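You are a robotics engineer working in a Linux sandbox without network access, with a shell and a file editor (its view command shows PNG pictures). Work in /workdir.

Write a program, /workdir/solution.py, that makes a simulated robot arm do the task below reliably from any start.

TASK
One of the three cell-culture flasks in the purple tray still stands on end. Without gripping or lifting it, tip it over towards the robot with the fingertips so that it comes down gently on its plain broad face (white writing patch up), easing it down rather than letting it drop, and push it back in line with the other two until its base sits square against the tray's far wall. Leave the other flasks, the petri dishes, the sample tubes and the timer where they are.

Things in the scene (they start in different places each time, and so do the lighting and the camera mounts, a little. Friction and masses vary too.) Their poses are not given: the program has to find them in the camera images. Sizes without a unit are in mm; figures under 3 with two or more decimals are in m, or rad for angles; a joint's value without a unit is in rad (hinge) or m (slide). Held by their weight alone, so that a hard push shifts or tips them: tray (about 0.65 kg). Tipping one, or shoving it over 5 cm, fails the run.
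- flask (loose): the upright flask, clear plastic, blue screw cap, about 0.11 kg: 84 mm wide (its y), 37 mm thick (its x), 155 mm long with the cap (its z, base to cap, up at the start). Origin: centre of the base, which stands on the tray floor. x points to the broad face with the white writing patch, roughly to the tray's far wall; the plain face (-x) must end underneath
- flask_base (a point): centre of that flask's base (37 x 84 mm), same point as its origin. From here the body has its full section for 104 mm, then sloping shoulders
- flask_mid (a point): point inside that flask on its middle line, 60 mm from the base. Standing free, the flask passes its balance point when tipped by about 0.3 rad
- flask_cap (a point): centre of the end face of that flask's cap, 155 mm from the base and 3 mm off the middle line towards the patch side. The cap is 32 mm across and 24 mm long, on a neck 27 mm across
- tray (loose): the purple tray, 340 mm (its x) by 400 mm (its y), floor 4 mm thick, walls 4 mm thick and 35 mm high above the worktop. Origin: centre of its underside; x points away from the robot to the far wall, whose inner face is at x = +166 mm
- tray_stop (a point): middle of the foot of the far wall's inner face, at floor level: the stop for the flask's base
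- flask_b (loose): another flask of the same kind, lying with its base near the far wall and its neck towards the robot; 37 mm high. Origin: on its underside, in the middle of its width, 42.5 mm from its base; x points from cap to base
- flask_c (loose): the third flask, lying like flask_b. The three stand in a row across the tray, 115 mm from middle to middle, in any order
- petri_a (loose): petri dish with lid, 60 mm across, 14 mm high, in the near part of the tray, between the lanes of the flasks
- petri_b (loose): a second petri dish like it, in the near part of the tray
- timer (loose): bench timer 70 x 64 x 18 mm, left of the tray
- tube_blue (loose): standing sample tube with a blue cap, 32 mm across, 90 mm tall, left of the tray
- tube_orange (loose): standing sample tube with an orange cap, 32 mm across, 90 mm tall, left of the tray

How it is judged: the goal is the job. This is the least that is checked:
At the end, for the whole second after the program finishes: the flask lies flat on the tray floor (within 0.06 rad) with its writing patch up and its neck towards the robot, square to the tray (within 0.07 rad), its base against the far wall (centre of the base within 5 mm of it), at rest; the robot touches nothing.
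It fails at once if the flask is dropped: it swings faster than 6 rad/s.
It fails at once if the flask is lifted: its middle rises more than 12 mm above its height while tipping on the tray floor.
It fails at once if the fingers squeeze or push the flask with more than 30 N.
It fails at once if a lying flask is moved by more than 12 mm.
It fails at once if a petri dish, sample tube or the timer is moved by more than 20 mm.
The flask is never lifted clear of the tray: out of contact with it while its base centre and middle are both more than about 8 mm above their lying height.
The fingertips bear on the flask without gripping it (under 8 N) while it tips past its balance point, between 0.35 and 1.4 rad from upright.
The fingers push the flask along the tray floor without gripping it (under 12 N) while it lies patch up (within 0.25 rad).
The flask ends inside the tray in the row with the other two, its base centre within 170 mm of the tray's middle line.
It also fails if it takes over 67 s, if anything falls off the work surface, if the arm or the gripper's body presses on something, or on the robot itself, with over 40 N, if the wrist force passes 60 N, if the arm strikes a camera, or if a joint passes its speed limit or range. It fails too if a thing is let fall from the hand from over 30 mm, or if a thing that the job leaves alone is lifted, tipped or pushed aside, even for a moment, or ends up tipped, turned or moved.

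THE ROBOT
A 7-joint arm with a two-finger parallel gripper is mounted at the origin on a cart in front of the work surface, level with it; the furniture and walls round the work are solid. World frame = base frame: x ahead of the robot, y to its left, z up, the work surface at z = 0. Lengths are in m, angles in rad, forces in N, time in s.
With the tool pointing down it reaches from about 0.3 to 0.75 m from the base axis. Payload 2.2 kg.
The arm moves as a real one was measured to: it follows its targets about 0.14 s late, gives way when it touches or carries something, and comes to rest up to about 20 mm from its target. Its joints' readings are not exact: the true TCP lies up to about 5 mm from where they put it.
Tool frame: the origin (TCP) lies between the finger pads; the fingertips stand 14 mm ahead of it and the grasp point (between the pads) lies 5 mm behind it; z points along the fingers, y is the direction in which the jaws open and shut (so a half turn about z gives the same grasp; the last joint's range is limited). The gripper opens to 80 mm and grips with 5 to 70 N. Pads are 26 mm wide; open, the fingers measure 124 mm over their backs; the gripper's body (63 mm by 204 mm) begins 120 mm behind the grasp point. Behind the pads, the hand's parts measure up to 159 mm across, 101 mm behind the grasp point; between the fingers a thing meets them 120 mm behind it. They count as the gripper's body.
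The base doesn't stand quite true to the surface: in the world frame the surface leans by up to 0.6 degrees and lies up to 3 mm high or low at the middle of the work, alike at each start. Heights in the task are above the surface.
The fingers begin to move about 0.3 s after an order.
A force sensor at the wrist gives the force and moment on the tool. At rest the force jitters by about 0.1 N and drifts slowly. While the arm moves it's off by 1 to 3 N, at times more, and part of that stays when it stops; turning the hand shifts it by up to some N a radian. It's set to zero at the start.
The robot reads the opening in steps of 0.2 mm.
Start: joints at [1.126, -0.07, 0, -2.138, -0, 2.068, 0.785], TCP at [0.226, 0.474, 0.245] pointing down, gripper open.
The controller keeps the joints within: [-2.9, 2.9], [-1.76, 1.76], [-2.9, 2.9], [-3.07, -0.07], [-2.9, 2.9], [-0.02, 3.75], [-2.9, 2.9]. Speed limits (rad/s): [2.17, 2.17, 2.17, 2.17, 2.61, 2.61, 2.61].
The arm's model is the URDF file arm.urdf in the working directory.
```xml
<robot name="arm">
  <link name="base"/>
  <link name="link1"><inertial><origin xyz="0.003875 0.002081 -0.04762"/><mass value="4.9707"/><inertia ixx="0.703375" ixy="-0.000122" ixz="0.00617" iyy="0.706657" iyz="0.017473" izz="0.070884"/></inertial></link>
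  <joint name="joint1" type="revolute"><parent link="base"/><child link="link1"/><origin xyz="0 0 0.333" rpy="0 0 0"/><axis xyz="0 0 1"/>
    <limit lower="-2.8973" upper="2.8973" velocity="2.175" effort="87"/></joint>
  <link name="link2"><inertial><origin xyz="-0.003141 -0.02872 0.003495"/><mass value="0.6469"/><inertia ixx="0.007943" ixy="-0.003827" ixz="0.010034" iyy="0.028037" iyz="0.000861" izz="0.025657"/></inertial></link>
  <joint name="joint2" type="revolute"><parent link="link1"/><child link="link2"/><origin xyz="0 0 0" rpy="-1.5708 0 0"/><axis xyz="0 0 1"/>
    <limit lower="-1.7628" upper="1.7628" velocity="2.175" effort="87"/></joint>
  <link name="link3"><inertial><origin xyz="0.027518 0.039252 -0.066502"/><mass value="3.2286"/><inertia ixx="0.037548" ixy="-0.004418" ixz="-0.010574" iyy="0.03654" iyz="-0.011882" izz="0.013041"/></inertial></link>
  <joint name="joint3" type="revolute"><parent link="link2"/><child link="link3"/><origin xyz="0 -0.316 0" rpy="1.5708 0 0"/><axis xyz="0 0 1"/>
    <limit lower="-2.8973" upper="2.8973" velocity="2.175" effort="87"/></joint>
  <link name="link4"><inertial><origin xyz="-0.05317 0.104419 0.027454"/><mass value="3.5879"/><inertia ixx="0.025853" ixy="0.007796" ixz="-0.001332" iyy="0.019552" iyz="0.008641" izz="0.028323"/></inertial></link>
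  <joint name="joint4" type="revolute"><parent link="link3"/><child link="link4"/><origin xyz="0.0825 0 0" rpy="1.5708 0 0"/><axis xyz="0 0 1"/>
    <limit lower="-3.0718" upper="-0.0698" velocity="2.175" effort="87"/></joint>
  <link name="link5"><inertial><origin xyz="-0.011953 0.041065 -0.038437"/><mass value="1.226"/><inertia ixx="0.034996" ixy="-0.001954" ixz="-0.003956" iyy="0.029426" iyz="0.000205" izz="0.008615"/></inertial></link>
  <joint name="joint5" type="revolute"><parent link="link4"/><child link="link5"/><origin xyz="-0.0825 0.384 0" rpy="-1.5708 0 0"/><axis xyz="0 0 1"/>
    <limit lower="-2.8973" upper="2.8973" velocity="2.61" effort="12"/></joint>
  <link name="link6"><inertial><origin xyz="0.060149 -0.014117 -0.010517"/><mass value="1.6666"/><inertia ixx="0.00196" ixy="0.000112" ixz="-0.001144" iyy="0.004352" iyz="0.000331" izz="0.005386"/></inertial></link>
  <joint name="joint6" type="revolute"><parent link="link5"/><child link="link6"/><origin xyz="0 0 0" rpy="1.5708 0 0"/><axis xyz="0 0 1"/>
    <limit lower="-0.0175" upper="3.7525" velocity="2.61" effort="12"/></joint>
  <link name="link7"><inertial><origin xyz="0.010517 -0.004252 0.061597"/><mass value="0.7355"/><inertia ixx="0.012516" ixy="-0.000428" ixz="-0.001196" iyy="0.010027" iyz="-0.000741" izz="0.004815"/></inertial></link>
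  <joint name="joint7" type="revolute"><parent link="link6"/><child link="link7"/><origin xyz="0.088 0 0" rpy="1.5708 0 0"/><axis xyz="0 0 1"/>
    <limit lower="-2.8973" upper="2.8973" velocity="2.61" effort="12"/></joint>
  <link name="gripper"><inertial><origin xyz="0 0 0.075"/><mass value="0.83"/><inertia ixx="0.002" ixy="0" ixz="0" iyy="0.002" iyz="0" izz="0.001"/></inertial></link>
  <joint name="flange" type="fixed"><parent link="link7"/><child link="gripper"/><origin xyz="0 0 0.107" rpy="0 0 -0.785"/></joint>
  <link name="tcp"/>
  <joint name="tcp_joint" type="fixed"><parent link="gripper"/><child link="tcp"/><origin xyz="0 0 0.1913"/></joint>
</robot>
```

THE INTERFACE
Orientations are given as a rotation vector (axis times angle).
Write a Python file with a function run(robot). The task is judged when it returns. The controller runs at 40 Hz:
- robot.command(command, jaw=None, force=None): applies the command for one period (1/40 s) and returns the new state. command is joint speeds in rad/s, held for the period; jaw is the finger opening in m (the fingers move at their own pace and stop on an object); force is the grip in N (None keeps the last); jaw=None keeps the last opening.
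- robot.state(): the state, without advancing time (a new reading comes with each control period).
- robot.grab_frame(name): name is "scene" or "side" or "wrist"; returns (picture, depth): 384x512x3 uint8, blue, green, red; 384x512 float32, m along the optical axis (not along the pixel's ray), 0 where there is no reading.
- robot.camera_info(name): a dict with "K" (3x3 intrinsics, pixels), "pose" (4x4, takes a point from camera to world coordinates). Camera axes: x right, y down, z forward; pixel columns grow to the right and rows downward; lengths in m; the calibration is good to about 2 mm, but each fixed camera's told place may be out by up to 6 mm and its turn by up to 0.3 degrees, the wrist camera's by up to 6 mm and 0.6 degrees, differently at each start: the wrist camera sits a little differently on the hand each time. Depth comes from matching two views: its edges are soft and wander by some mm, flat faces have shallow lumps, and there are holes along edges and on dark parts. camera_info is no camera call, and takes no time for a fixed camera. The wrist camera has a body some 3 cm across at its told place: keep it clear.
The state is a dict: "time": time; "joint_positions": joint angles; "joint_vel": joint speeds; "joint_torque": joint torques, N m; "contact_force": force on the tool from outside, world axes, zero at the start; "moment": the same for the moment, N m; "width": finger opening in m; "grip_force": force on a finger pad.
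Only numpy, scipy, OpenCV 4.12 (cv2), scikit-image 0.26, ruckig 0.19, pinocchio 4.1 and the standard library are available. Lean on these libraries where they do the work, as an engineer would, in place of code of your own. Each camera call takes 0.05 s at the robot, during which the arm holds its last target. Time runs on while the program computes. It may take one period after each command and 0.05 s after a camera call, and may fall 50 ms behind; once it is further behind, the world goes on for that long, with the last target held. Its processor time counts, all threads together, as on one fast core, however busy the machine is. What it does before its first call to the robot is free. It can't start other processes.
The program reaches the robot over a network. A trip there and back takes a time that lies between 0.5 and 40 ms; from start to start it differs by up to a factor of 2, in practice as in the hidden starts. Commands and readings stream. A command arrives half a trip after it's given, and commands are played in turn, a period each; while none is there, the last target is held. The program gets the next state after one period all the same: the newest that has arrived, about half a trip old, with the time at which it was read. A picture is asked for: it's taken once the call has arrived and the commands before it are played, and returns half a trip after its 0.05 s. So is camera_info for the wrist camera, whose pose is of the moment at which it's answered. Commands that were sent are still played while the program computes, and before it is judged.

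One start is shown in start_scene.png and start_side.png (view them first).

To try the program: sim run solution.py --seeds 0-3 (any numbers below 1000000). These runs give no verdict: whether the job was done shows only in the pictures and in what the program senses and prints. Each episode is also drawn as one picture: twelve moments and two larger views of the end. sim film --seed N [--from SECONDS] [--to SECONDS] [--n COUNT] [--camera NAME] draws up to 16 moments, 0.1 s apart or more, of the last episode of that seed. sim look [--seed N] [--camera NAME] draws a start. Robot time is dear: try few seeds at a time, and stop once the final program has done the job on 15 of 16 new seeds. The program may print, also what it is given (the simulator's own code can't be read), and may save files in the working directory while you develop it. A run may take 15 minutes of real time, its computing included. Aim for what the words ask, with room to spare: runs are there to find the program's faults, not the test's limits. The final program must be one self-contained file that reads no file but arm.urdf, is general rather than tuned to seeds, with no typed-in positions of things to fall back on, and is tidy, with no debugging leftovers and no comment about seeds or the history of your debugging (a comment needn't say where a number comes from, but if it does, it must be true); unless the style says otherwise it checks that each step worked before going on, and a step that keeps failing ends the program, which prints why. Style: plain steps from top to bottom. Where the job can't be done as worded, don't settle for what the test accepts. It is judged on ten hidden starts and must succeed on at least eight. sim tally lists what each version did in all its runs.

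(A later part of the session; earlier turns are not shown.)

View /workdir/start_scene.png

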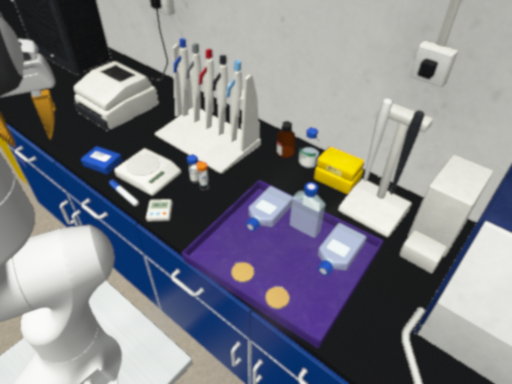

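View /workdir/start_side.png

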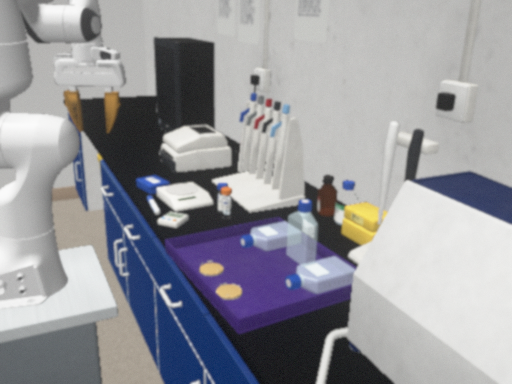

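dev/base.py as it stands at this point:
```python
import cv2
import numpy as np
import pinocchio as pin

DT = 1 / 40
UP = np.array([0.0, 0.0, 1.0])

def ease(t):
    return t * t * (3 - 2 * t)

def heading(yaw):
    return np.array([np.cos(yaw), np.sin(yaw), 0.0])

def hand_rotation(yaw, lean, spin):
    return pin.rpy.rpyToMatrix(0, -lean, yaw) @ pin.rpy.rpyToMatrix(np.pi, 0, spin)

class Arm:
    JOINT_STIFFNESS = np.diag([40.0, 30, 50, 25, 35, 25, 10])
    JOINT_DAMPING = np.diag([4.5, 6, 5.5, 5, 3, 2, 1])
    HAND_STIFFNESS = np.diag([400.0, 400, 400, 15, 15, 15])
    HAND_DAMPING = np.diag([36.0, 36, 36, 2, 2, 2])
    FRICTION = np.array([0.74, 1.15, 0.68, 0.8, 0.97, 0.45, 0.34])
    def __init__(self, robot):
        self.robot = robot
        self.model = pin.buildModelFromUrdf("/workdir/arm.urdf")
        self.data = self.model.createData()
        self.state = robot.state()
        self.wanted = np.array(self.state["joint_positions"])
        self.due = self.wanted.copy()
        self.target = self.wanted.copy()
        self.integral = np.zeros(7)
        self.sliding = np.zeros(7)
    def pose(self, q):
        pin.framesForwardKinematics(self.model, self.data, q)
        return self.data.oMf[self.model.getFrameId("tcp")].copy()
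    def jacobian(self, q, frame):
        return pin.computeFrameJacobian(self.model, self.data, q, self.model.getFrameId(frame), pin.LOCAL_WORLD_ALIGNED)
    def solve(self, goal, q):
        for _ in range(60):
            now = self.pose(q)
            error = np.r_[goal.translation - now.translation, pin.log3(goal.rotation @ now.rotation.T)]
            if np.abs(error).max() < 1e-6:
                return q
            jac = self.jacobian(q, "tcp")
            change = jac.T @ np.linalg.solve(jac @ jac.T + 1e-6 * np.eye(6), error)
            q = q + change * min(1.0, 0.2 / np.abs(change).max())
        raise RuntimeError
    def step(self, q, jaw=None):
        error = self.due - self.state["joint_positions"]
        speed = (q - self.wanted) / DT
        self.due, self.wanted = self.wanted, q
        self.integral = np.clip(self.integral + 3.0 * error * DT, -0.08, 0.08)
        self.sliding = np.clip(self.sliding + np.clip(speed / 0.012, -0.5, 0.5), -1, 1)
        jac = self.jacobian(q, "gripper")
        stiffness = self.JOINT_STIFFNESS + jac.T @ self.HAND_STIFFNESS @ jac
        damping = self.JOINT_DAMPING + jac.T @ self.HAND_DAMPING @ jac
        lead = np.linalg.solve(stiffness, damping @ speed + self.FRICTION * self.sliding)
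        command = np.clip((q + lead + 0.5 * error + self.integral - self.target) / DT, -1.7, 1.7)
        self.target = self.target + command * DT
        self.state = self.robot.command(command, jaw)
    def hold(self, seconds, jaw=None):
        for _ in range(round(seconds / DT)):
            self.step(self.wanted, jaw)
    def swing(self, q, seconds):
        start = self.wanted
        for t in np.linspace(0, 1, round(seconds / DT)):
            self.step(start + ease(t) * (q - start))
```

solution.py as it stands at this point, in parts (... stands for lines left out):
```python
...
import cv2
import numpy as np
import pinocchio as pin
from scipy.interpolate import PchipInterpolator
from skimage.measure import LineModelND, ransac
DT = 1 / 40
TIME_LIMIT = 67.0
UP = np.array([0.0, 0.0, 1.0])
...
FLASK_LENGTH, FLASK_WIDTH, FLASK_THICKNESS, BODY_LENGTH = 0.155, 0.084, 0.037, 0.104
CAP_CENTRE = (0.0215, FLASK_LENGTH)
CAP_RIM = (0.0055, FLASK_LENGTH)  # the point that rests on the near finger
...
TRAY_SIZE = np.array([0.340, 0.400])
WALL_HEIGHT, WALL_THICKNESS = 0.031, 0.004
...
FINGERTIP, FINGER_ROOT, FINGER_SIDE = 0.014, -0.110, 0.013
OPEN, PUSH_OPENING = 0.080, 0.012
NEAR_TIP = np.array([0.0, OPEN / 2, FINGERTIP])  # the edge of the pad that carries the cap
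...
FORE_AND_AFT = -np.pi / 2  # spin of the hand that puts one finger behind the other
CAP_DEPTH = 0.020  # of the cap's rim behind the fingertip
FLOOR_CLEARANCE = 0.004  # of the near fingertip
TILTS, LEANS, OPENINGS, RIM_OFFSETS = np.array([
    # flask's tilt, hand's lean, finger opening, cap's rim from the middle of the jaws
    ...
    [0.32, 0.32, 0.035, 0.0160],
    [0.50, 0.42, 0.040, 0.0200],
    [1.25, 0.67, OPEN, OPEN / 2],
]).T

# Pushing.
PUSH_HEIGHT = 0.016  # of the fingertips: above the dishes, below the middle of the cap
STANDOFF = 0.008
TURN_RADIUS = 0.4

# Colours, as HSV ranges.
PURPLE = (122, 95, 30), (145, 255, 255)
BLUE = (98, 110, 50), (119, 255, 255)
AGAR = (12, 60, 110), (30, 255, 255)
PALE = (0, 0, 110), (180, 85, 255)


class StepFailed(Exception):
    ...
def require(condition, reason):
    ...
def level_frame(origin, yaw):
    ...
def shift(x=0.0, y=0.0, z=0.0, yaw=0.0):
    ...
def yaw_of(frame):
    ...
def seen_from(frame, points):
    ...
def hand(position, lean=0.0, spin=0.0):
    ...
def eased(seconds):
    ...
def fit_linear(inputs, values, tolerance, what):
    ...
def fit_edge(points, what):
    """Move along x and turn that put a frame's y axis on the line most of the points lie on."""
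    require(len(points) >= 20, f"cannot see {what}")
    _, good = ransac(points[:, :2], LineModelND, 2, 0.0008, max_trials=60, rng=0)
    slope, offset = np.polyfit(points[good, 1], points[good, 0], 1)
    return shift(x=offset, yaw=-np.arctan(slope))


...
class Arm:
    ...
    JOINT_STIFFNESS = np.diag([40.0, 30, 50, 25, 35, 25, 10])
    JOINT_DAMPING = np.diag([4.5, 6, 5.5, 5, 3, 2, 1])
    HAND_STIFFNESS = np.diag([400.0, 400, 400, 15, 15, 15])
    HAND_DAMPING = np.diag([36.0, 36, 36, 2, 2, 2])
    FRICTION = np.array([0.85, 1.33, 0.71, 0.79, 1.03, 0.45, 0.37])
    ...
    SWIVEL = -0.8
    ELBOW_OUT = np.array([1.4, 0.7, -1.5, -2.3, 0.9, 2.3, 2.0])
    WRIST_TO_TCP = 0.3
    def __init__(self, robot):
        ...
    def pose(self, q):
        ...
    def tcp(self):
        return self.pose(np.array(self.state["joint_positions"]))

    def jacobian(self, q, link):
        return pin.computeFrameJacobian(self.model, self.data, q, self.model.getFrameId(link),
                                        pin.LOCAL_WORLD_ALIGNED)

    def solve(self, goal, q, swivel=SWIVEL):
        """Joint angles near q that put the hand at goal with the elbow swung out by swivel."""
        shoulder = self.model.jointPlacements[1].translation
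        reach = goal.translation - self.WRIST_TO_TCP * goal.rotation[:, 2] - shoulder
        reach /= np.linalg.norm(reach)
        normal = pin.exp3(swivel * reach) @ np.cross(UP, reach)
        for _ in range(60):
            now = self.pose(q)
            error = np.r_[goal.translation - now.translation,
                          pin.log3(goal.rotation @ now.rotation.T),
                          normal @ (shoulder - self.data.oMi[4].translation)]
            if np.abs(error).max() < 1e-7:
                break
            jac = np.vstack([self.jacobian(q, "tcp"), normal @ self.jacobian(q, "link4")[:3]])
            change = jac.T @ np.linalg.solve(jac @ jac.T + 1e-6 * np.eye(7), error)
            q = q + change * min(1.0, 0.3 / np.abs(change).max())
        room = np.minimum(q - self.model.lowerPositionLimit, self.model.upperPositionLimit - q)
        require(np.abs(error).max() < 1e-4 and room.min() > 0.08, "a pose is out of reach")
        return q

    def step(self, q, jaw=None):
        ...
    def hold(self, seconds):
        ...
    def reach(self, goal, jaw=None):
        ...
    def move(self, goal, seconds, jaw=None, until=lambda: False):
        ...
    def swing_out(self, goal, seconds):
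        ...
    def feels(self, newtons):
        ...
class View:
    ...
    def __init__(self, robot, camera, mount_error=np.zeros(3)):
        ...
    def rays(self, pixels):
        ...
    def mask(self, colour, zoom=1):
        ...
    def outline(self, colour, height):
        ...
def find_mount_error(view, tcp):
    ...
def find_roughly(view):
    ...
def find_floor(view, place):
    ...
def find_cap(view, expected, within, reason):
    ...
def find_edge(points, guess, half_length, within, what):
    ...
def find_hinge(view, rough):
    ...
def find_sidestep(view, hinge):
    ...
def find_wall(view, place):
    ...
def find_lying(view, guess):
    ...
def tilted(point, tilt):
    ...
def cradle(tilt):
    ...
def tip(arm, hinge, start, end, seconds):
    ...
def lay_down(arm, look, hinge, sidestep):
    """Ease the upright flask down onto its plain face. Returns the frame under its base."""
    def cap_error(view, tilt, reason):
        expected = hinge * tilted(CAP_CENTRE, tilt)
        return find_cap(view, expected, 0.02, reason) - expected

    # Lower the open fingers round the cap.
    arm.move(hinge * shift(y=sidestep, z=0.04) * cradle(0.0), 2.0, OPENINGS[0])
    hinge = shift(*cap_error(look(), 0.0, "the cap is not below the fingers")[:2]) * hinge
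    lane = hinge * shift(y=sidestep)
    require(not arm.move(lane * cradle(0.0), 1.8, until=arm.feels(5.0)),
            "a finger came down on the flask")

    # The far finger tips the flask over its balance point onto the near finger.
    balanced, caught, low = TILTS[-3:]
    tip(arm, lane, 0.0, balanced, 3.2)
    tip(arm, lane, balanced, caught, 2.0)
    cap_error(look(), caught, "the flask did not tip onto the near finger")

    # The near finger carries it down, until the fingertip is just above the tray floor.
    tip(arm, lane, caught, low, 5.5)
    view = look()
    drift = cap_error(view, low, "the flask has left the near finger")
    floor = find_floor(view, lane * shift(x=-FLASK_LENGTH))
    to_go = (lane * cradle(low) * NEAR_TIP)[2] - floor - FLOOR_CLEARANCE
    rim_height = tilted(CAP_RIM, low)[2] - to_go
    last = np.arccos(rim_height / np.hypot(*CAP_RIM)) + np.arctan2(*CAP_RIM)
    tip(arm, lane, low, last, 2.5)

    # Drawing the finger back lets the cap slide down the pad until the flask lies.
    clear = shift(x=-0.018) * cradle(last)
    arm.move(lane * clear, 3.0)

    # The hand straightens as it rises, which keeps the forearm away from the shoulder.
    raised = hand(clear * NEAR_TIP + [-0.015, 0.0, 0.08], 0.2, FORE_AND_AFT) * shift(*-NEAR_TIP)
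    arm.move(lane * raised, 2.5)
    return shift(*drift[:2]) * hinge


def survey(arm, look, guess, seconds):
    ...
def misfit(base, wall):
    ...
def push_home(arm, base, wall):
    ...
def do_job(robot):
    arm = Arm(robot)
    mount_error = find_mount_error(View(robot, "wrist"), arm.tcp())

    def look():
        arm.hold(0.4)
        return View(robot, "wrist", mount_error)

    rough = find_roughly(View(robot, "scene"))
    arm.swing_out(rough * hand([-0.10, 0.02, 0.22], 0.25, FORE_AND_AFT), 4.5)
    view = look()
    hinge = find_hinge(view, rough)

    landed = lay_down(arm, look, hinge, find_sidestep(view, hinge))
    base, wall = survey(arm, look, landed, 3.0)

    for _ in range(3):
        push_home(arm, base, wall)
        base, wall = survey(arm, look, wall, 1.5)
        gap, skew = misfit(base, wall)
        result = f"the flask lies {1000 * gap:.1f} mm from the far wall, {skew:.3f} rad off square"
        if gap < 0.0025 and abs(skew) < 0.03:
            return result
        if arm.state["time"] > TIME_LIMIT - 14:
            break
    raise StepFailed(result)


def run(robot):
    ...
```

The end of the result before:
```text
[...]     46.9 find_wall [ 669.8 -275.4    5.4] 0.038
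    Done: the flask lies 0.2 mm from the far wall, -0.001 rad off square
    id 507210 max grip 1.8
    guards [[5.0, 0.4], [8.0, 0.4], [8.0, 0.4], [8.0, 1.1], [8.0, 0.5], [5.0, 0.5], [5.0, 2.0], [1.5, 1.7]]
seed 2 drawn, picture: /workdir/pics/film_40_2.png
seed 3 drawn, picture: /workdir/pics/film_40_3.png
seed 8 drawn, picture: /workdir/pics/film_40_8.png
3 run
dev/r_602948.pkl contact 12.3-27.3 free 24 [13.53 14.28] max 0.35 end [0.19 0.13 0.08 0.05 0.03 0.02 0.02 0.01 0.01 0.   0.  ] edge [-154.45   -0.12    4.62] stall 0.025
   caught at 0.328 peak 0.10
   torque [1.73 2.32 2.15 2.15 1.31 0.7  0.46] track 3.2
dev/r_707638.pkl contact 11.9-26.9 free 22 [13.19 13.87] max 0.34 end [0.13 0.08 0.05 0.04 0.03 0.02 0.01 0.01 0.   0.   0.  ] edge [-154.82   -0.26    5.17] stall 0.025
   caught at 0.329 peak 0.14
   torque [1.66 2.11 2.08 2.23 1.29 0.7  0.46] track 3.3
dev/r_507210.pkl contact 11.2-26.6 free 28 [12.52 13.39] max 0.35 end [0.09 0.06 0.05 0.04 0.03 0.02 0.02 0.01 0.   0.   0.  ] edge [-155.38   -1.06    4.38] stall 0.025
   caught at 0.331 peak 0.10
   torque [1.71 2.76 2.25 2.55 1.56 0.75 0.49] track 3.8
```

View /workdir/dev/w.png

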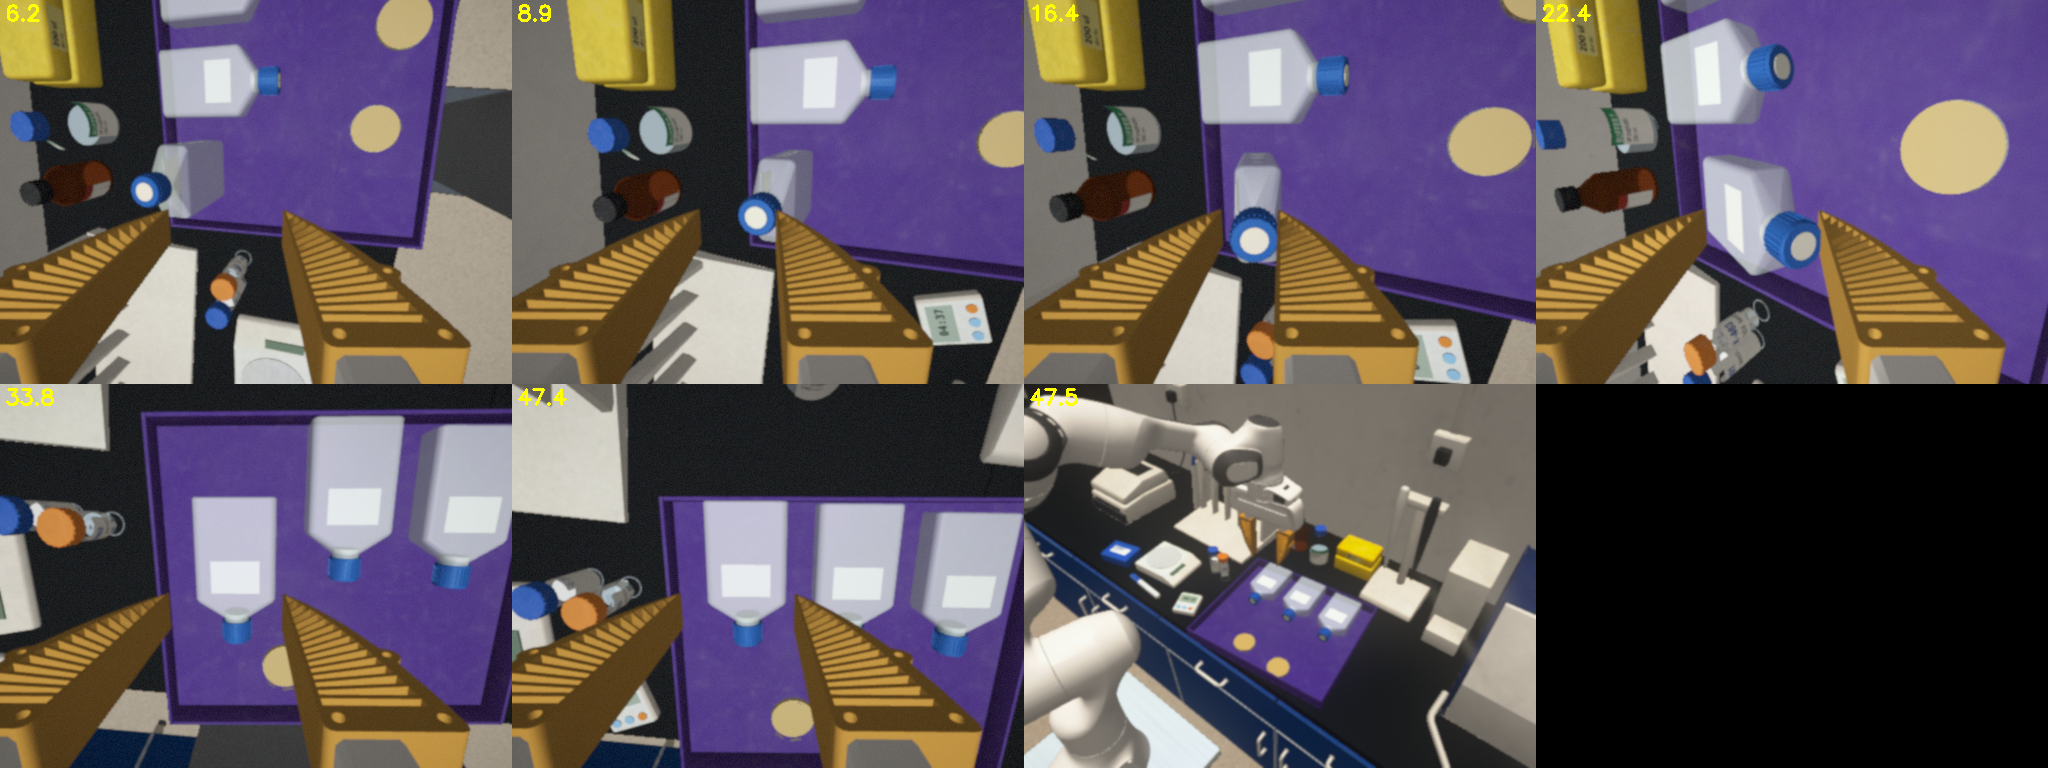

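```bash
cd /workdir; python3 - <<'E'
s=open('solution.py').read()
def rep(a,b):
    global s
    assert s.count(a)==1,a
    s=s.replace(a,b)
rep('[-0.10, 0.02, 0.22]','[-0.10, 0.035, 0.22]')
rep('cradle(0.0), 2.0, OPENINGS[0])','cradle(0.0), 2.0)')
rep('cradle(0.0), 1.8, until','cradle(0.0), 1.8, OPENINGS[0], until')
rep('def solve(self, goal, q, swivel=SWIVEL):','def solve(self, goal, q):')
rep('swung out by swivel.','swung out.');rep('pin.exp3(swivel *','pin.exp3(self.SWIVEL *')
rep('''    rough = find_roughly''','''    # Find the upright flask from afar, then measure it from close by.
    rough = find_roughly''')
rep('''    landed = lay_down''','''    # Lay it down, and see where it lies.
    landed = lay_down''')
rep('''    for _ in range(3):
''','''    # Push it to the wall; again if it does not sit square and there is time.
    while True:
''')
rep('''        if arm.state["time"] > TIME_LIMIT - 14:
            break
    raise StepFailed(result)
''','''        require(arm.state["time"] < TIME_LIMIT - PUSH_SECONDS, result)
''')
rep('''STANDOFF = 0.008
TURN_RADIUS = 0.4
''','''STANDOFF = 0.008
TURN_RADIUS = 0.4
PUSH_SECONDS = 14.0  # allowed for a repeated push
''')
rep("Move along x and turn that put a frame's y axis on the line most of the points lie on.","The shift along x, and turn, that put the y axis on the line through most points.")
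open('solution.py','w').write(s)
E
cat solution.py; awk 'length>100' solution.py; sim run solution.py --seeds 100-103
```

```text
"""Lay the upright culture flask down in its tray and push it back to the far wall.

The fingers stand loosely in front of and behind the cap. The far finger tips the flask over
its balance point, the near finger carries it down to the tray floor and slides out from under
it. The hand then turns and pushes the end of the cap with the sides of its fingertips.
"""
import cv2
import numpy as np
import pinocchio as pin
from scipy.interpolate import PchipInterpolator
from skimage.measure import LineModelND, ransac

DT = 1 / 40
TIME_LIMIT = 67.0
UP = np.array([0.0, 0.0, 1.0])

# Flask. Points on it are (height over the plain face, distance from the base).
FLASK_LENGTH, FLASK_WIDTH, FLASK_THICKNESS, BODY_LENGTH = 0.155, 0.084, 0.037, 0.104
CAP_CENTRE = (0.0215, FLASK_LENGTH)
CAP_RIM = (0.0055, FLASK_LENGTH)  # the point that rests on the near finger

# Tray. The wall's height is over the tray floor.
TRAY_SIZE = np.array([0.340, 0.400])
WALL_HEIGHT, WALL_THICKNESS = 0.031, 0.004

# Fingers, in the tool frame.
FINGERTIP, FINGER_ROOT, FINGER_SIDE = 0.014, -0.110, 0.013
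OPEN, PUSH_OPENING = 0.080, 0.012
NEAR_TIP = np.array([0.0, OPEN / 2, FINGERTIP])  # the edge of the pad that carries the cap

# Tipping. The hand leans back far enough for the near pad to carry the cap like a ramp and
# for the far finger to stay above the lying flask.
FORE_AND_AFT = -np.pi / 2  # spin of the hand that puts one finger behind the other
CAP_DEPTH = 0.020  # of the cap's rim behind the fingertip
FLOOR_CLEARANCE = 0.004  # of the near fingertip
TILTS, LEANS, OPENINGS, RIM_OFFSETS = np.array([
    # flask's tilt, hand's lean, finger opening, cap's rim from the middle of the jaws
    [0.00, 0.30, 0.054, 0.0160],
    [0.25, 0.30, 0.035, 0.0160],
    [0.32, 0.32, 0.035, 0.0160],
    [0.50, 0.42, 0.040, 0.0200],
    [1.25, 0.67, OPEN, OPEN / 2],
]).T

# Pushing.
PUSH_HEIGHT = 0.016  # of the fingertips: above the dishes, below the middle of the cap
STANDOFF = 0.008
TURN_RADIUS = 0.4
PUSH_SECONDS = 14.0  # allowed for a repeated push

# Colours, as HSV ranges.
PURPLE = (122, 95, 30), (145, 255, 255)
BLUE = (98, 110, 50), (119, 255, 255)
AGAR = (12, 60, 110), (30, 255, 255)
PALE = (0, 0, 110), (180, 85, 255)


class StepFailed(Exception):
    """A step did not work; the message says why."""


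def require(condition, reason):
    if not condition:
        raise StepFailed(reason)


# ---------------------------------------------------------------- geometry

def level_frame(origin, yaw):
    return pin.SE3(pin.rpy.rpyToMatrix(0.0, 0.0, yaw), np.asarray(origin, float))


def shift(x=0.0, y=0.0, z=0.0, yaw=0.0):
    return level_frame([x, y, z], yaw)


def yaw_of(frame):
    return np.arctan2(frame.rotation[1, 0], frame.rotation[0, 0])


def seen_from(frame, points):
    return (points - frame.translation) @ frame.rotation


def hand(position, lean=0.0, spin=0.0):
    """Hand pointing down, its wrist leant towards -x; at spin 0 the jaws open along y."""
    rotation = pin.rpy.rpyToMatrix(0.0, -lean, 0.0) @ pin.rpy.rpyToMatrix(np.pi, 0.0, spin)
    return pin.SE3(rotation, np.asarray(position, float))


def eased(seconds):
    """Progress from 0 to 1, one value per control period, starting and ending at rest."""
    t = np.linspace(0.0, 1.0, round(seconds / DT) + 1)[1:]
    return t ** 3 * (10 - 15 * t + 6 * t * t)


def fit_linear(inputs, values, tolerance, what):
    """Offset and slopes of values over inputs, leaving out the outliers."""
    design = np.column_stack([np.ones(len(values)), inputs])
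    good = np.ones(len(values), bool)
    for factor in (8, 4, 2, 1, 1, 1):
        require(good.sum() >= 20, f"cannot see {what}")
        fit = np.linalg.lstsq(design[good], values[good], rcond=None)[0]
        good = np.abs(design @ fit - values) < factor * tolerance
    return fit


def fit_edge(points, what):
    """The shift along x, and turn, that put the y axis on the line through most points."""
    require(len(points) >= 20, f"cannot see {what}")
    _, good = ransac(points[:, :2], LineModelND, 2, 0.0008, max_trials=60, rng=0)
    slope, offset = np.polyfit(points[good, 1], points[good, 0], 1)
    return shift(x=offset, yaw=-np.arctan(slope))


# ---------------------------------------------------------------- arm

class Arm:
    """Moves the hand along paths, making up for the arm's lag and joint friction."""

    # The arm's response, from fits to its recorded motion.
    JOINT_STIFFNESS = np.diag([40.0, 30, 50, 25, 35, 25, 10])
    JOINT_DAMPING = np.diag([4.5, 6, 5.5, 5, 3, 2, 1])
    HAND_STIFFNESS = np.diag([400.0, 400, 400, 15, 15, 15])
    HAND_DAMPING = np.diag([36.0, 36, 36, 2, 2, 2])
    FRICTION = np.array([0.85, 1.33, 0.71, 0.79, 1.03, 0.45, 0.37])

    # The elbow is swung out to the left: as the hand leans, the wrist then stays in range and
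    # the forearm clear of the shoulder.
    SWIVEL = -0.8
    ELBOW_OUT = np.array([1.4, 0.7, -1.5, -2.3, 0.9, 2.3, 2.0])
    WRIST_TO_TCP = 0.3

    def __init__(self, robot):
        self.robot = robot
        self.model = pin.buildModelFromUrdf("arm.urdf")
        self.data = self.model.createData()
        self.state = robot.state()
        self.wanted = np.array(self.state["joint_positions"])  # newest point of the path
        self.due = self.wanted  # the point before it, which the readings should show
        self.target = self.wanted  # what the arm's own controller is aiming at
        self.integral = np.zeros(7)
        self.direction = np.zeros(7)
        self.force = np.zeros(3)  # smoothed wrist force

    def pose(self, q):
        pin.framesForwardKinematics(self.model, self.data, q)
        return self.data.oMf[self.model.getFrameId("tcp")].copy()

    def tcp(self):
        return self.pose(np.array(self.state["joint_positions"]))

    def jacobian(self, q, link):
        return pin.computeFrameJacobian(self.model, self.data, q, self.model.getFrameId(link),
                                        pin.LOCAL_WORLD_ALIGNED)

    def solve(self, goal, q):
        """Joint angles near q that put the hand at goal with the elbow swung out."""
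        shoulder = self.model.jointPlacements[1].translation
        reach = goal.translation - self.WRIST_TO_TCP * goal.rotation[:, 2] - shoulder
        reach /= np.linalg.norm(reach)
        normal = pin.exp3(self.SWIVEL * reach) @ np.cross(UP, reach)
        for _ in range(60):
            now = self.pose(q)
            error = np.r_[goal.translation - now.translation,
                          pin.log3(goal.rotation @ now.rotation.T),
                          normal @ (shoulder - self.data.oMi[4].translation)]
            if np.abs(error).max() < 1e-7:
                break
            jac = np.vstack([self.jacobian(q, "tcp"), normal @ self.jacobian(q, "link4")[:3]])
            change = jac.T @ np.linalg.solve(jac @ jac.T + 1e-6 * np.eye(7), error)
            q = q + change * min(1.0, 0.3 / np.abs(change).max())
        room = np.minimum(q - self.model.lowerPositionLimit, self.model.upperPositionLimit - q)
        require(np.abs(error).max() < 1e-4 and room.min() > 0.08, "a pose is out of reach")
        return q

    def step(self, q, jaw=None):
        """One control period along a path whose next point is q."""
        error = self.due - self.state["joint_positions"]
        speed = (q - self.wanted) / DT
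        acceleration = np.clip((q - 2 * self.wanted + self.due) / DT ** 2, -2, 2)
        self.due, self.wanted = self.wanted, q
        self.integral = np.clip(self.integral + 3.0 * error * DT, -0.08, 0.08)
        self.direction = np.clip(self.direction + np.clip(speed / 0.012, -0.5, 0.5), -1, 1)
        jac = self.jacobian(q, "gripper")
        stiffness = self.JOINT_STIFFNESS + jac.T @ self.HAND_STIFFNESS @ jac
        damping = self.JOINT_DAMPING + jac.T @ self.HAND_DAMPING @ jac
        inertia = pin.crba(self.model, self.data, q)
        torque = inertia @ acceleration + damping @ speed + self.FRICTION * self.direction
        lead = np.linalg.solve(stiffness, torque)
        command = np.clip((q + lead + 0.5 * error + self.integral - self.target) / DT, -1.7, 1.7)
        self.target = self.target + command * DT
        self.state = self.robot.command(command, jaw, 5.0)
        self.force = self.force + 0.25 * (self.state["contact_force"] - self.force)

    def hold(self, seconds):
        for _ in range(round(seconds / DT)):
            self.step(self.wanted)

    def reach(self, goal, jaw=None):
        self.step(self.solve(goal, self.wanted), jaw)

    def move(self, goal, seconds, jaw=None, until=lambda: False):
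        """Straight line to goal. Returns whether the condition stopped it on the way."""
        start = self.pose(self.wanted)
        turn = pin.log3(goal.rotation @ start.rotation.T)
        for t in eased(seconds):
            self.reach(pin.SE3(pin.exp3(t * turn) @ start.rotation,
                               (1 - t) * start.translation + t * goal.translation), jaw)
            if until():
                return True
        return False

    def swing_out(self, goal, seconds):
        """From the start posture to goal. Joints 1 and 3 first turn against each other, so
        that joint 2 then swings the elbow out sideways instead of lowering the hand."""
        turned = self.wanted + [1.0, 0.1, -1.45, 0.0, 0.0, 0.0, 0.6]
        last = self.solve(goal, self.ELBOW_OUT)
        path = PchipInterpolator([0.0, 0.5, 1.0], [self.wanted, turned, last])
        for t in eased(seconds):
            self.step(path(t))

    def feels(self, newtons):
        """A condition that holds once the wrist force has changed this much from now."""
        before = self.force
        return lambda: np.linalg.norm(self.force - before) > newtons


# ---------------------------------------------------------------- vision

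class View:
    """One picture, with the world position of each pixel (NaN where there is no depth)."""

    def __init__(self, robot, camera, mount_error=np.zeros(3)):
        self.picture, depth = robot.grab_frame(camera)
        info = robot.camera_info(camera)
        self.unproject = np.linalg.inv(info["K"])
        self.camera = pin.SE3(np.array(info["pose"])) * shift(*-mount_error)
        self.depth = np.where(depth > 0, depth, np.nan)
        pixels = np.indices(depth.shape)[::-1].transpose(1, 2, 0)
        self.points = self.camera.translation + self.rays(pixels) * self.depth[..., None]

    def rays(self, pixels):
        to_world = self.camera.rotation @ self.unproject
        return pixels @ to_world[:, :2].T + to_world[:, 2]

    def mask(self, colour, zoom=1):
        picture = cv2.resize(self.picture, None, fx=zoom, fy=zoom)
        return cv2.inRange(cv2.cvtColor(picture, cv2.COLOR_BGR2HSV), *colour)

    def outline(self, colour, height):
        """Borders of the broad regions of a colour, cast onto a level plane."""
        zoom = 3
        mask = cv2.morphologyEx(self.mask(colour, zoom), cv2.MORPH_CLOSE, np.ones((7, 7)))
        mask = cv2.morphologyEx(mask, cv2.MORPH_OPEN, np.ones((25, 25)))
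        contours, _ = cv2.findContours(mask, cv2.RETR_LIST, cv2.CHAIN_APPROX_NONE)
        require(contours, "the tray or the flask is not in the wrist camera's picture")
        rays = self.rays((np.vstack(contours)[:, 0] + 0.5) / zoom - 0.5)
        eye = self.camera.translation
        return eye + rays * (height - eye[2]) / rays[:, 2:]


def find_mount_error(view, tcp):
    """Error of the wrist camera's told place, in its own axes, from where it sees the fingers."""
    x, y, z = seen_from(tcp, view.points[view.depth < 0.22]).T
    blades = (z > FINGER_ROOT + 0.02) & (z < -0.01)
    require(blades.sum() > 2000, "the wrist camera cannot see the fingers")
    side = np.median(x[blades & (np.abs(y) > OPEN / 2 + 0.01)])
    pads = blades & (np.abs(x - side + FINGER_SIDE) < 0.008) & (np.abs(y) < OPEN / 2 + 0.01)
    middle = (np.median(y[pads & (y > 0)]) + np.median(y[pads & (y < 0)])) / 2
    root = (z < FINGER_ROOT + 0.01) & (x < side - 0.002) & (np.abs(y - middle - 0.072) < 0.004)
    error = np.array([side - FINGER_SIDE, middle, np.median(z[root]) - FINGER_ROOT])
    require(np.linalg.norm(error) < 0.015, "the fingers are not where the camera expects them")
    return view.camera.rotation.T @ tcp.rotation @ error


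def find_roughly(view):
    """Frame on the worktop under the upright flask's cap, turned like the tray."""
    count, labels, stats, _ = cv2.connectedComponentsWithStats(view.mask(PURPLE))
    require(count > 1, "cannot see the tray")
    largest = labels == 1 + stats[1:, cv2.CC_STAT_AREA].argmax()
    plan = view.points[largest & np.isfinite(view.depth)][:, :2]
    centre, _, degrees = cv2.minAreaRect(plan.astype(np.float32))
    tray = level_frame([*centre, 0.0], np.radians((degrees + 45) % 90 - 45))
    points = seen_from(tray, view.points[np.abs(view.points[..., 2] - FLASK_LENGTH) < 0.025])
    cap = points[np.all(np.abs(points[:, :2]) < TRAY_SIZE / 2, axis=1)]
    require(len(cap) >= 20, "no flask stands upright in the tray")
    return tray * shift(*np.median(cap[:, :2], axis=0))


def find_floor(view, place):
    """Height of the tray floor at a frame that is roughly on it."""
    points = seen_from(place, view.points[view.mask(PURPLE) > 0][::5])
    points = points[(np.abs(points[:, 2]) < 0.02) & (np.hypot(*points[:, :2].T) < 0.15)]
    return place.translation[2] + fit_linear(points[:, :2], points[:, 2], 0.0015, "the tray")[0]


def find_cap(view, expected, within, reason):
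    """Centre of the cap's end face: the white disc in a blue ring near the expected point."""
    blobs, _ = cv2.findContours(view.mask(BLUE), cv2.RETR_EXTERNAL, cv2.CHAIN_APPROX_SIMPLE)
    pale = view.mask(PALE)
    for hull in map(cv2.convexHull, blobs):
        if cv2.contourArea(hull) < 400:
            continue
        inside = cv2.fillConvexPoly(np.zeros_like(pale), hull, 255)
        disc = cv2.morphologyEx(inside & pale, cv2.MORPH_OPEN, np.ones((5, 5))) > 0
        if disc.sum() < 100:
            continue
        ray = view.rays(np.argwhere(disc).mean(axis=0)[::-1])
        centre = view.camera.translation + ray * np.nanmedian(view.depth[disc])
        if np.linalg.norm(centre - expected) < within:
            return centre
    raise StepFailed(reason)


def find_edge(points, guess, half_length, within, what):
    """The guessed frame, moved along x and turned so that its y axis lies on a straight edge."""
    points = seen_from(guess, points)
    near = np.all(np.abs(points[:, :2]) < (within, half_length), axis=1)
    return guess * fit_edge(points[near], what)


def find_hinge(view, rough):
    """Frame in the middle of the upright flask's near bottom edge, x towards its patch."""
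    cap = find_cap(view, rough.translation + FLASK_LENGTH * UP, 0.045, "cannot see the cap")
    floor = find_floor(view, rough)
    foot = level_frame([cap[0], cap[1], floor], yaw_of(rough)) * shift(x=-CAP_CENTRE[0])
    edge = find_edge(view.outline(PURPLE, floor), foot, 0.032, 0.012, "the flask's foot")
    return level_frame([cap[0], cap[1], floor], yaw_of(edge)) * shift(x=-CAP_CENTRE[0])


def find_sidestep(view, hinge):
    """How far to the left the near finger should come down to keep clear of the dishes."""
    x, y, z = seen_from(hinge, view.points[view.mask(AGAR) > 0]).T
    y = y[(z < 0.02) & (np.abs(x + FLASK_LENGTH) < 0.05)]
    room = FINGER_SIDE + 0.008
    left, right = y[y > 0].min(initial=room), y[y < 0].max(initial=-room)
    return np.clip(left + right, -0.006, 0.006)


def find_wall(view, place):
    """Frame at the foot of the far wall's inner face, ahead of a frame on the tray floor."""
    outline = seen_from(place, view.outline(PURPLE, place.translation[2] + WALL_HEIGHT))
    outline = outline[np.argsort(-outline[:, 0])]
    _, farthest = np.unique(np.round(outline[:, 1] / 0.002), return_index=True)
    rim = outline[farthest]
    rim = rim[rim[:, 0] > np.percentile(rim[:, 0], 90) - 0.04]
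    return place * fit_edge(rim, "the far wall") * shift(x=-WALL_THICKNESS)


def find_lying(view, guess):
    """Frame on the tray floor under the lying flask's base, x from its cap to its base."""
    outline = view.outline(PALE, guess.translation[2] + FLASK_THICKNESS)
    sides = [find_edge(outline, guess * shift(-BODY_LENGTH / 2, y, yaw=np.pi / 2), 0.038, 0.014,
                       "the lying flask") for y in (-FLASK_WIDTH / 2, FLASK_WIDTH / 2)]
    width = np.linalg.norm(sides[0].translation - sides[1].translation)
    require(abs(width - FLASK_WIDTH) < 0.008, "the lying flask's outline is not clear")
    middle = pin.SE3.Interpolate(*sides, 0.5) * shift(yaw=-np.pi / 2)
    base = find_edge(outline, middle * shift(BODY_LENGTH / 2), 0.03, 0.025, "the flask's base")
    base = middle * shift(x=seen_from(middle, base.translation)[0])
    x, y, z = seen_from(base, view.points.reshape(-1, 3)).T
    top = (np.abs(x + BODY_LENGTH / 2) < 0.04) & (np.abs(y) < 0.03) & (z < 0.07)
    height, slope = fit_linear(x[top], z[top], 0.002, "the flask's upper face")
    require(abs(height - FLASK_THICKNESS) < 0.006 and abs(slope) < 0.08,
            "the flask does not lie flat")
    return base


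# ---------------------------------------------------------------- steps

def tilted(point, tilt):
    """Place of a point of the flask in the hinge frame, when it is tipped by tilt."""
    return pin.rpy.rpyToMatrix(0.0, -tilt, 0.0) @ [point[0], 0.0, point[1]]


def cradle(tilt):
    """Hand pose in the hinge frame, with the fingers either side of the tilted flask's cap."""
    at_rim = hand(tilted(CAP_RIM, tilt), np.interp(tilt, TILTS, LEANS), FORE_AND_AFT)
    return at_rim * shift(y=-np.interp(tilt, TILTS, RIM_OFFSETS), z=CAP_DEPTH - FINGERTIP)


def tip(arm, hinge, start, end, seconds):
    """Lead the cap along its arc from one tilt to another."""
    blocked = arm.feels(8.0)
    for tilt in start + eased(seconds) * (end - start):
        arm.reach(hinge * cradle(tilt), np.interp(tilt, TILTS, OPENINGS))
        require(not blocked(), "the hand met something while tipping the flask")


def lay_down(arm, look, hinge, sidestep):
    """Ease the upright flask down onto its plain face. Returns the frame under its base."""
    def cap_error(view, tilt, reason):
        expected = hinge * tilted(CAP_CENTRE, tilt)
        return find_cap(view, expected, 0.02, reason) - expected

    # Lower the open fingers round the cap.
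    arm.move(hinge * shift(y=sidestep, z=0.04) * cradle(0.0), 2.0)
    hinge = shift(*cap_error(look(), 0.0, "the cap is not below the fingers")[:2]) * hinge
    lane = hinge * shift(y=sidestep)
    require(not arm.move(lane * cradle(0.0), 1.8, OPENINGS[0], until=arm.feels(5.0)),
            "a finger came down on the flask")

    # The far finger tips the flask over its balance point onto the near finger.
    balanced, caught, low = TILTS[-3:]
    tip(arm, lane, 0.0, balanced, 3.2)
    tip(arm, lane, balanced, caught, 2.0)
    cap_error(look(), caught, "the flask did not tip onto the near finger")

    # The near finger carries it down, until the fingertip is just above the tray floor.
    tip(arm, lane, caught, low, 5.5)
    view = look()
    drift = cap_error(view, low, "the flask has left the near finger")
    floor = find_floor(view, lane * shift(x=-FLASK_LENGTH))
    to_go = (lane * cradle(low) * NEAR_TIP)[2] - floor - FLOOR_CLEARANCE
    rim_height = tilted(CAP_RIM, low)[2] - to_go
    last = np.arccos(rim_height / np.hypot(*CAP_RIM)) + np.arctan2(*CAP_RIM)
    tip(arm, lane, low, last, 2.5)

    # Drawing the finger back lets the cap slide down the pad until the flask lies.
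    clear = shift(x=-0.018) * cradle(last)
    arm.move(lane * clear, 3.0)

    # The hand straightens as it rises, which keeps the forearm away from the shoulder.
    raised = hand(clear * NEAR_TIP + [-0.015, 0.0, 0.08], 0.2, FORE_AND_AFT) * shift(*-NEAR_TIP)
    arm.move(lane * raised, 2.5)
    return shift(*drift[:2]) * hinge


def survey(arm, look, guess, seconds):
    """Look down on the lying flask. Returns the frames of its base and of the wall ahead."""
    arm.move(guess * hand([-0.08, 0.0, 0.14]), seconds, OPEN)
    view = look()
    guess = shift(z=find_floor(view, guess) - guess.translation[2]) * guess
    base = find_lying(view, guess)
    return base, find_wall(view, base)


def misfit(base, wall):
    """How far the lying flask has yet to move, and to turn, to sit square against the wall."""
    return seen_from(base, wall.translation)[0], yaw_of(wall) - yaw_of(base)


def push_home(arm, base, wall):
    """Push the flask by the end of its cap, steering it square, until it meets the wall."""
    pusher = hand([-FLASK_LENGTH - FINGER_SIDE, 0.0, FINGERTIP + PUSH_HEIGHT])
    gap, skew = misfit(base, wall)

    # Lower the fingertips behind the cap.
    arm.move(base * shift(x=-STANDOFF, z=0.04) * pusher, 1.6, PUSH_OPENING)
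    arm.hold(0.2)
    require(not arm.move(base * shift(x=-STANDOFF) * pusher, 1.2, until=arm.feels(5.0)),
            "the fingers came down on something behind the cap")

    # Push it nearly to the wall. It turns about its base end, like a trailer being backed.
    travel = max(gap, 0.0)
    blocked = arm.feels(5.0)
    for x in eased(0.1 + travel / 0.016) * travel - STANDOFF:
        turned = np.sign(skew) * np.clip(x / TURN_RADIUS, 0.0, abs(skew))
        flask = base * shift(x=x, yaw=turned)
        arm.reach(flask * pusher)
        require(not blocked(), "the flask is stuck short of the far wall")

    # Creep on until the wall is felt.
    arm.hold(0.3)
    arm.move(flask * shift(x=STANDOFF + 0.005) * pusher, 2.8, until=arm.feels(1.5))
    flask = arm.tcp() * pusher.inverse()

    # Swing out any skew that is left, about the corner that touches the wall.
    if abs(skew - turned) > 0.01:
        corner = shift(y=np.sign(skew) * FLASK_WIDTH / 2)
        flask = flask * corner * shift(yaw=skew - turned) * corner.inverse()
        arm.move(flask * pusher, 1.2, until=arm.feels(2.5))

    arm.move(flask * shift(x=-STANDOFF) * pusher, 0.8)
    arm.move(flask * shift(x=-STANDOFF, z=0.04) * pusher, 1.0)


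def do_job(robot):
    arm = Arm(robot)
    mount_error = find_mount_error(View(robot, "wrist"), arm.tcp())

    def look():
        arm.hold(0.4)
        return View(robot, "wrist", mount_error)

    # Find the upright flask from afar, then measure it from close by.
    rough = find_roughly(View(robot, "scene"))
    arm.swing_out(rough * hand([-0.10, 0.035, 0.22], 0.25, FORE_AND_AFT), 4.5)
    view = look()
    hinge = find_hinge(view, rough)

    # Lay it down, and see where it lies.
    landed = lay_down(arm, look, hinge, find_sidestep(view, hinge))
    base, wall = survey(arm, look, landed, 3.0)

    # Push it to the wall; again if it does not sit square and there is time.
    while True:
        push_home(arm, base, wall)
        base, wall = survey(arm, look, wall, 1.5)
        gap, skew = misfit(base, wall)
        result = f"the flask lies {1000 * gap:.1f} mm from the far wall, {skew:.3f} rad off square"
        if gap < 0.0025 and abs(skew) < 0.03:
            return result
        require(arm.state["time"] < TIME_LIMIT - PUSH_SECONDS, result)


def run(robot):
    cv2.setNumThreads(1)
    try:
        print("Done:", do_job(robot))
    except StepFailed as reason:
        print("Stopped:", reason)
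seed 100: ran (46.85 s, 0.37 s of it while the program computed)
  peaks (forces smoothed over 0.04 s; joint_speed as a share of its limit): {'wrist_N': 2.92, 'joint_speed': 0.51}
  printed:
    Done: the flask lies -0.0 mm from the far wall, 0.004 rad off square
seed 101: ran (47.14 s, 0.38 s of it while the program computed)
  peaks (forces smoothed over 0.04 s; joint_speed as a share of its limit): {'wrist_N': 3.28, 'joint_speed': 0.51}
  printed:
    Done: the flask lies 0.7 mm from the far wall, -0.008 rad off square
seed 102: ran (47.28 s, 1.0 s of it while the program computed)
  peaks (forces smoothed over 0.04 s; joint_speed as a share of its limit): {'wrist_N': 2.69, 'joint_speed': 0.5}
  printed:
    Done: the flask lies 0.7 mm from the far wall, -0.003 rad off square
seed 103: ran (47.35 s, 0.79 s of it while the program computed)
  peaks (forces smoothed over 0.04 s; joint_speed as a share of its limit): {'wrist_N': 2.71, 'joint_speed': 0.5}
  printed:
    Done: the flask lies -0.3 mm from the far wall, -0.007 rad off square
seed 100 drawn, picture: /workdir/pics/film_44_100.png
seed 101 drawn, picture: /workdir/pics/film_44_101.png
seed 102 drawn, picture: /workdir/pics/film_44_102.png
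seed 103 drawn, picture: /workdir/pics/film_44_103.png
4 run
```

View /workdir/pics/film_44_101.png

```bash
cd /workdir; sim run solution.py --seeds 104-109 | grep -v -e drawn -e printed
```

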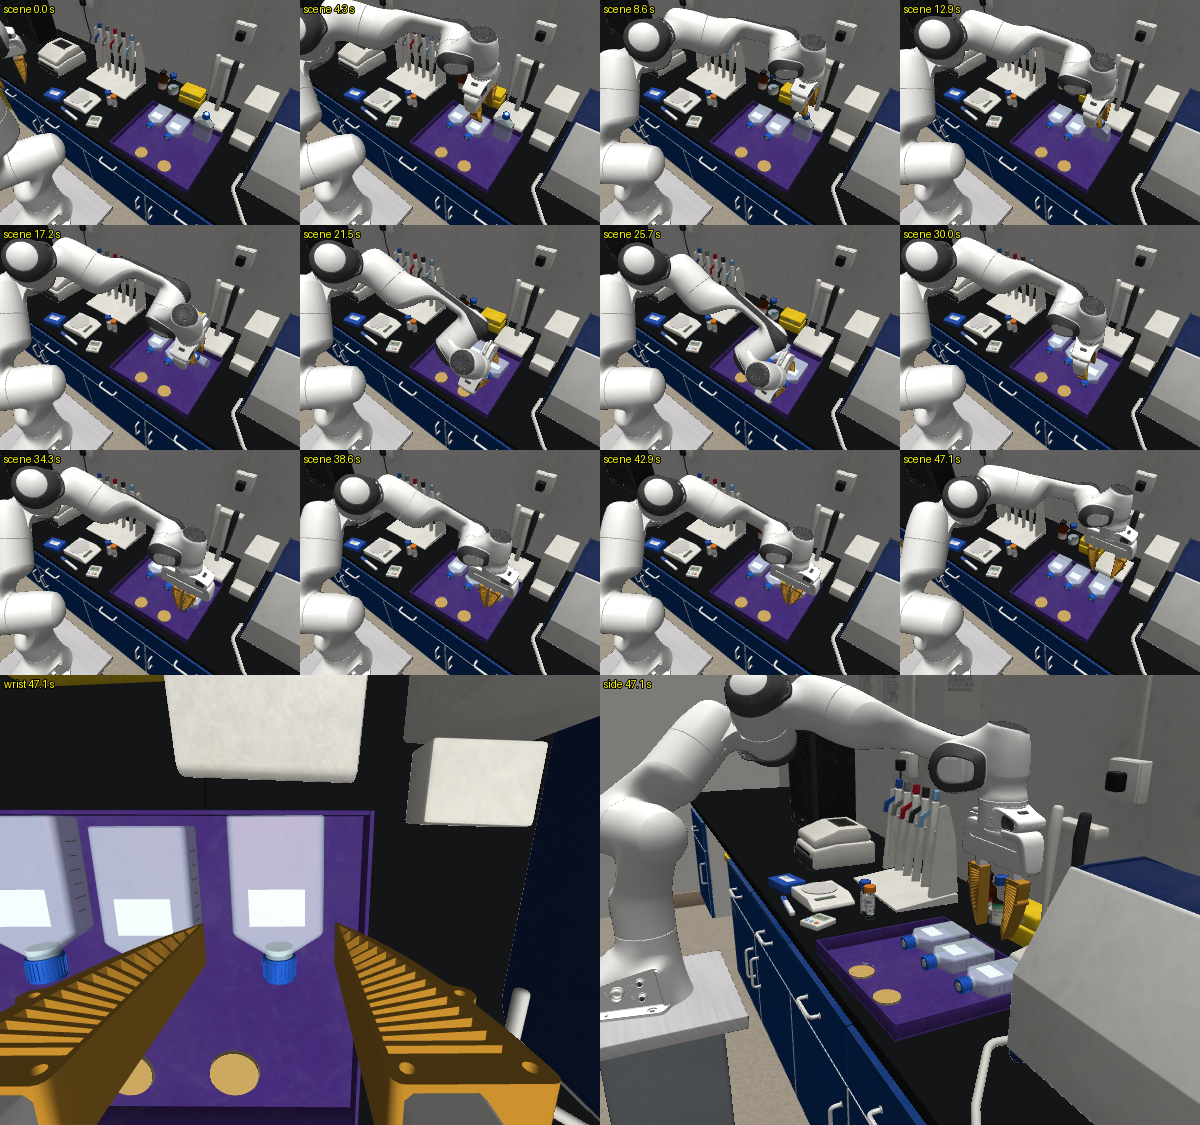

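```text
seed 104: ran (46.73 s, 0.3 s of it while the program computed)
  peaks (forces smoothed over 0.04 s; joint_speed as a share of its limit): {'wrist_N': 2.25, 'joint_speed': 0.5}
    Done: the flask lies 0.0 mm from the far wall, -0.007 rad off square
seed 105: ran (47.0 s, 0.12 s of it while the program computed)
  peaks (forces smoothed over 0.04 s; joint_speed as a share of its limit): {'wrist_N': 2.83, 'joint_speed': 0.5}
    Done: the flask lies 0.8 mm from the far wall, -0.008 rad off square
seed 106: ran (46.67 s, 0.33 s of it while the program computed)
  peaks (forces smoothed over 0.04 s; joint_speed as a share of its limit): {'wrist_N': 2.44, 'joint_speed': 0.49}
    Done: the flask lies 0.5 mm from the far wall, 0.005 rad off square
seed 107: ran (46.98 s, 0.42 s of it while the program computed)
  peaks (forces smoothed over 0.04 s; joint_speed as a share of its limit): {'wrist_N': 2.67, 'joint_speed': 0.5}
    Done: the flask lies 0.6 mm from the far wall, -0.006 rad off square
seed 108: ran (46.92 s, 0.13 s of it while the program computed)
  peaks (forces smoothed over 0.04 s; joint_speed as a share of its limit): {'wrist_N': 2.33, 'joint_speed': 0.5}
    Done: the flask lies -0.1 mm from the far wall, -0.006 rad off square
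seed 109: ran (46.88 s, 0.4 s of it while the program computed)
  peaks (forces smoothed over 0.04 s; joint_speed as a share of its limit): {'wrist_N': 3.63, 'joint_speed': 0.5}
    Done: the flask lies 0.6 mm from the far wall, 0.001 rad off square
6 run
```

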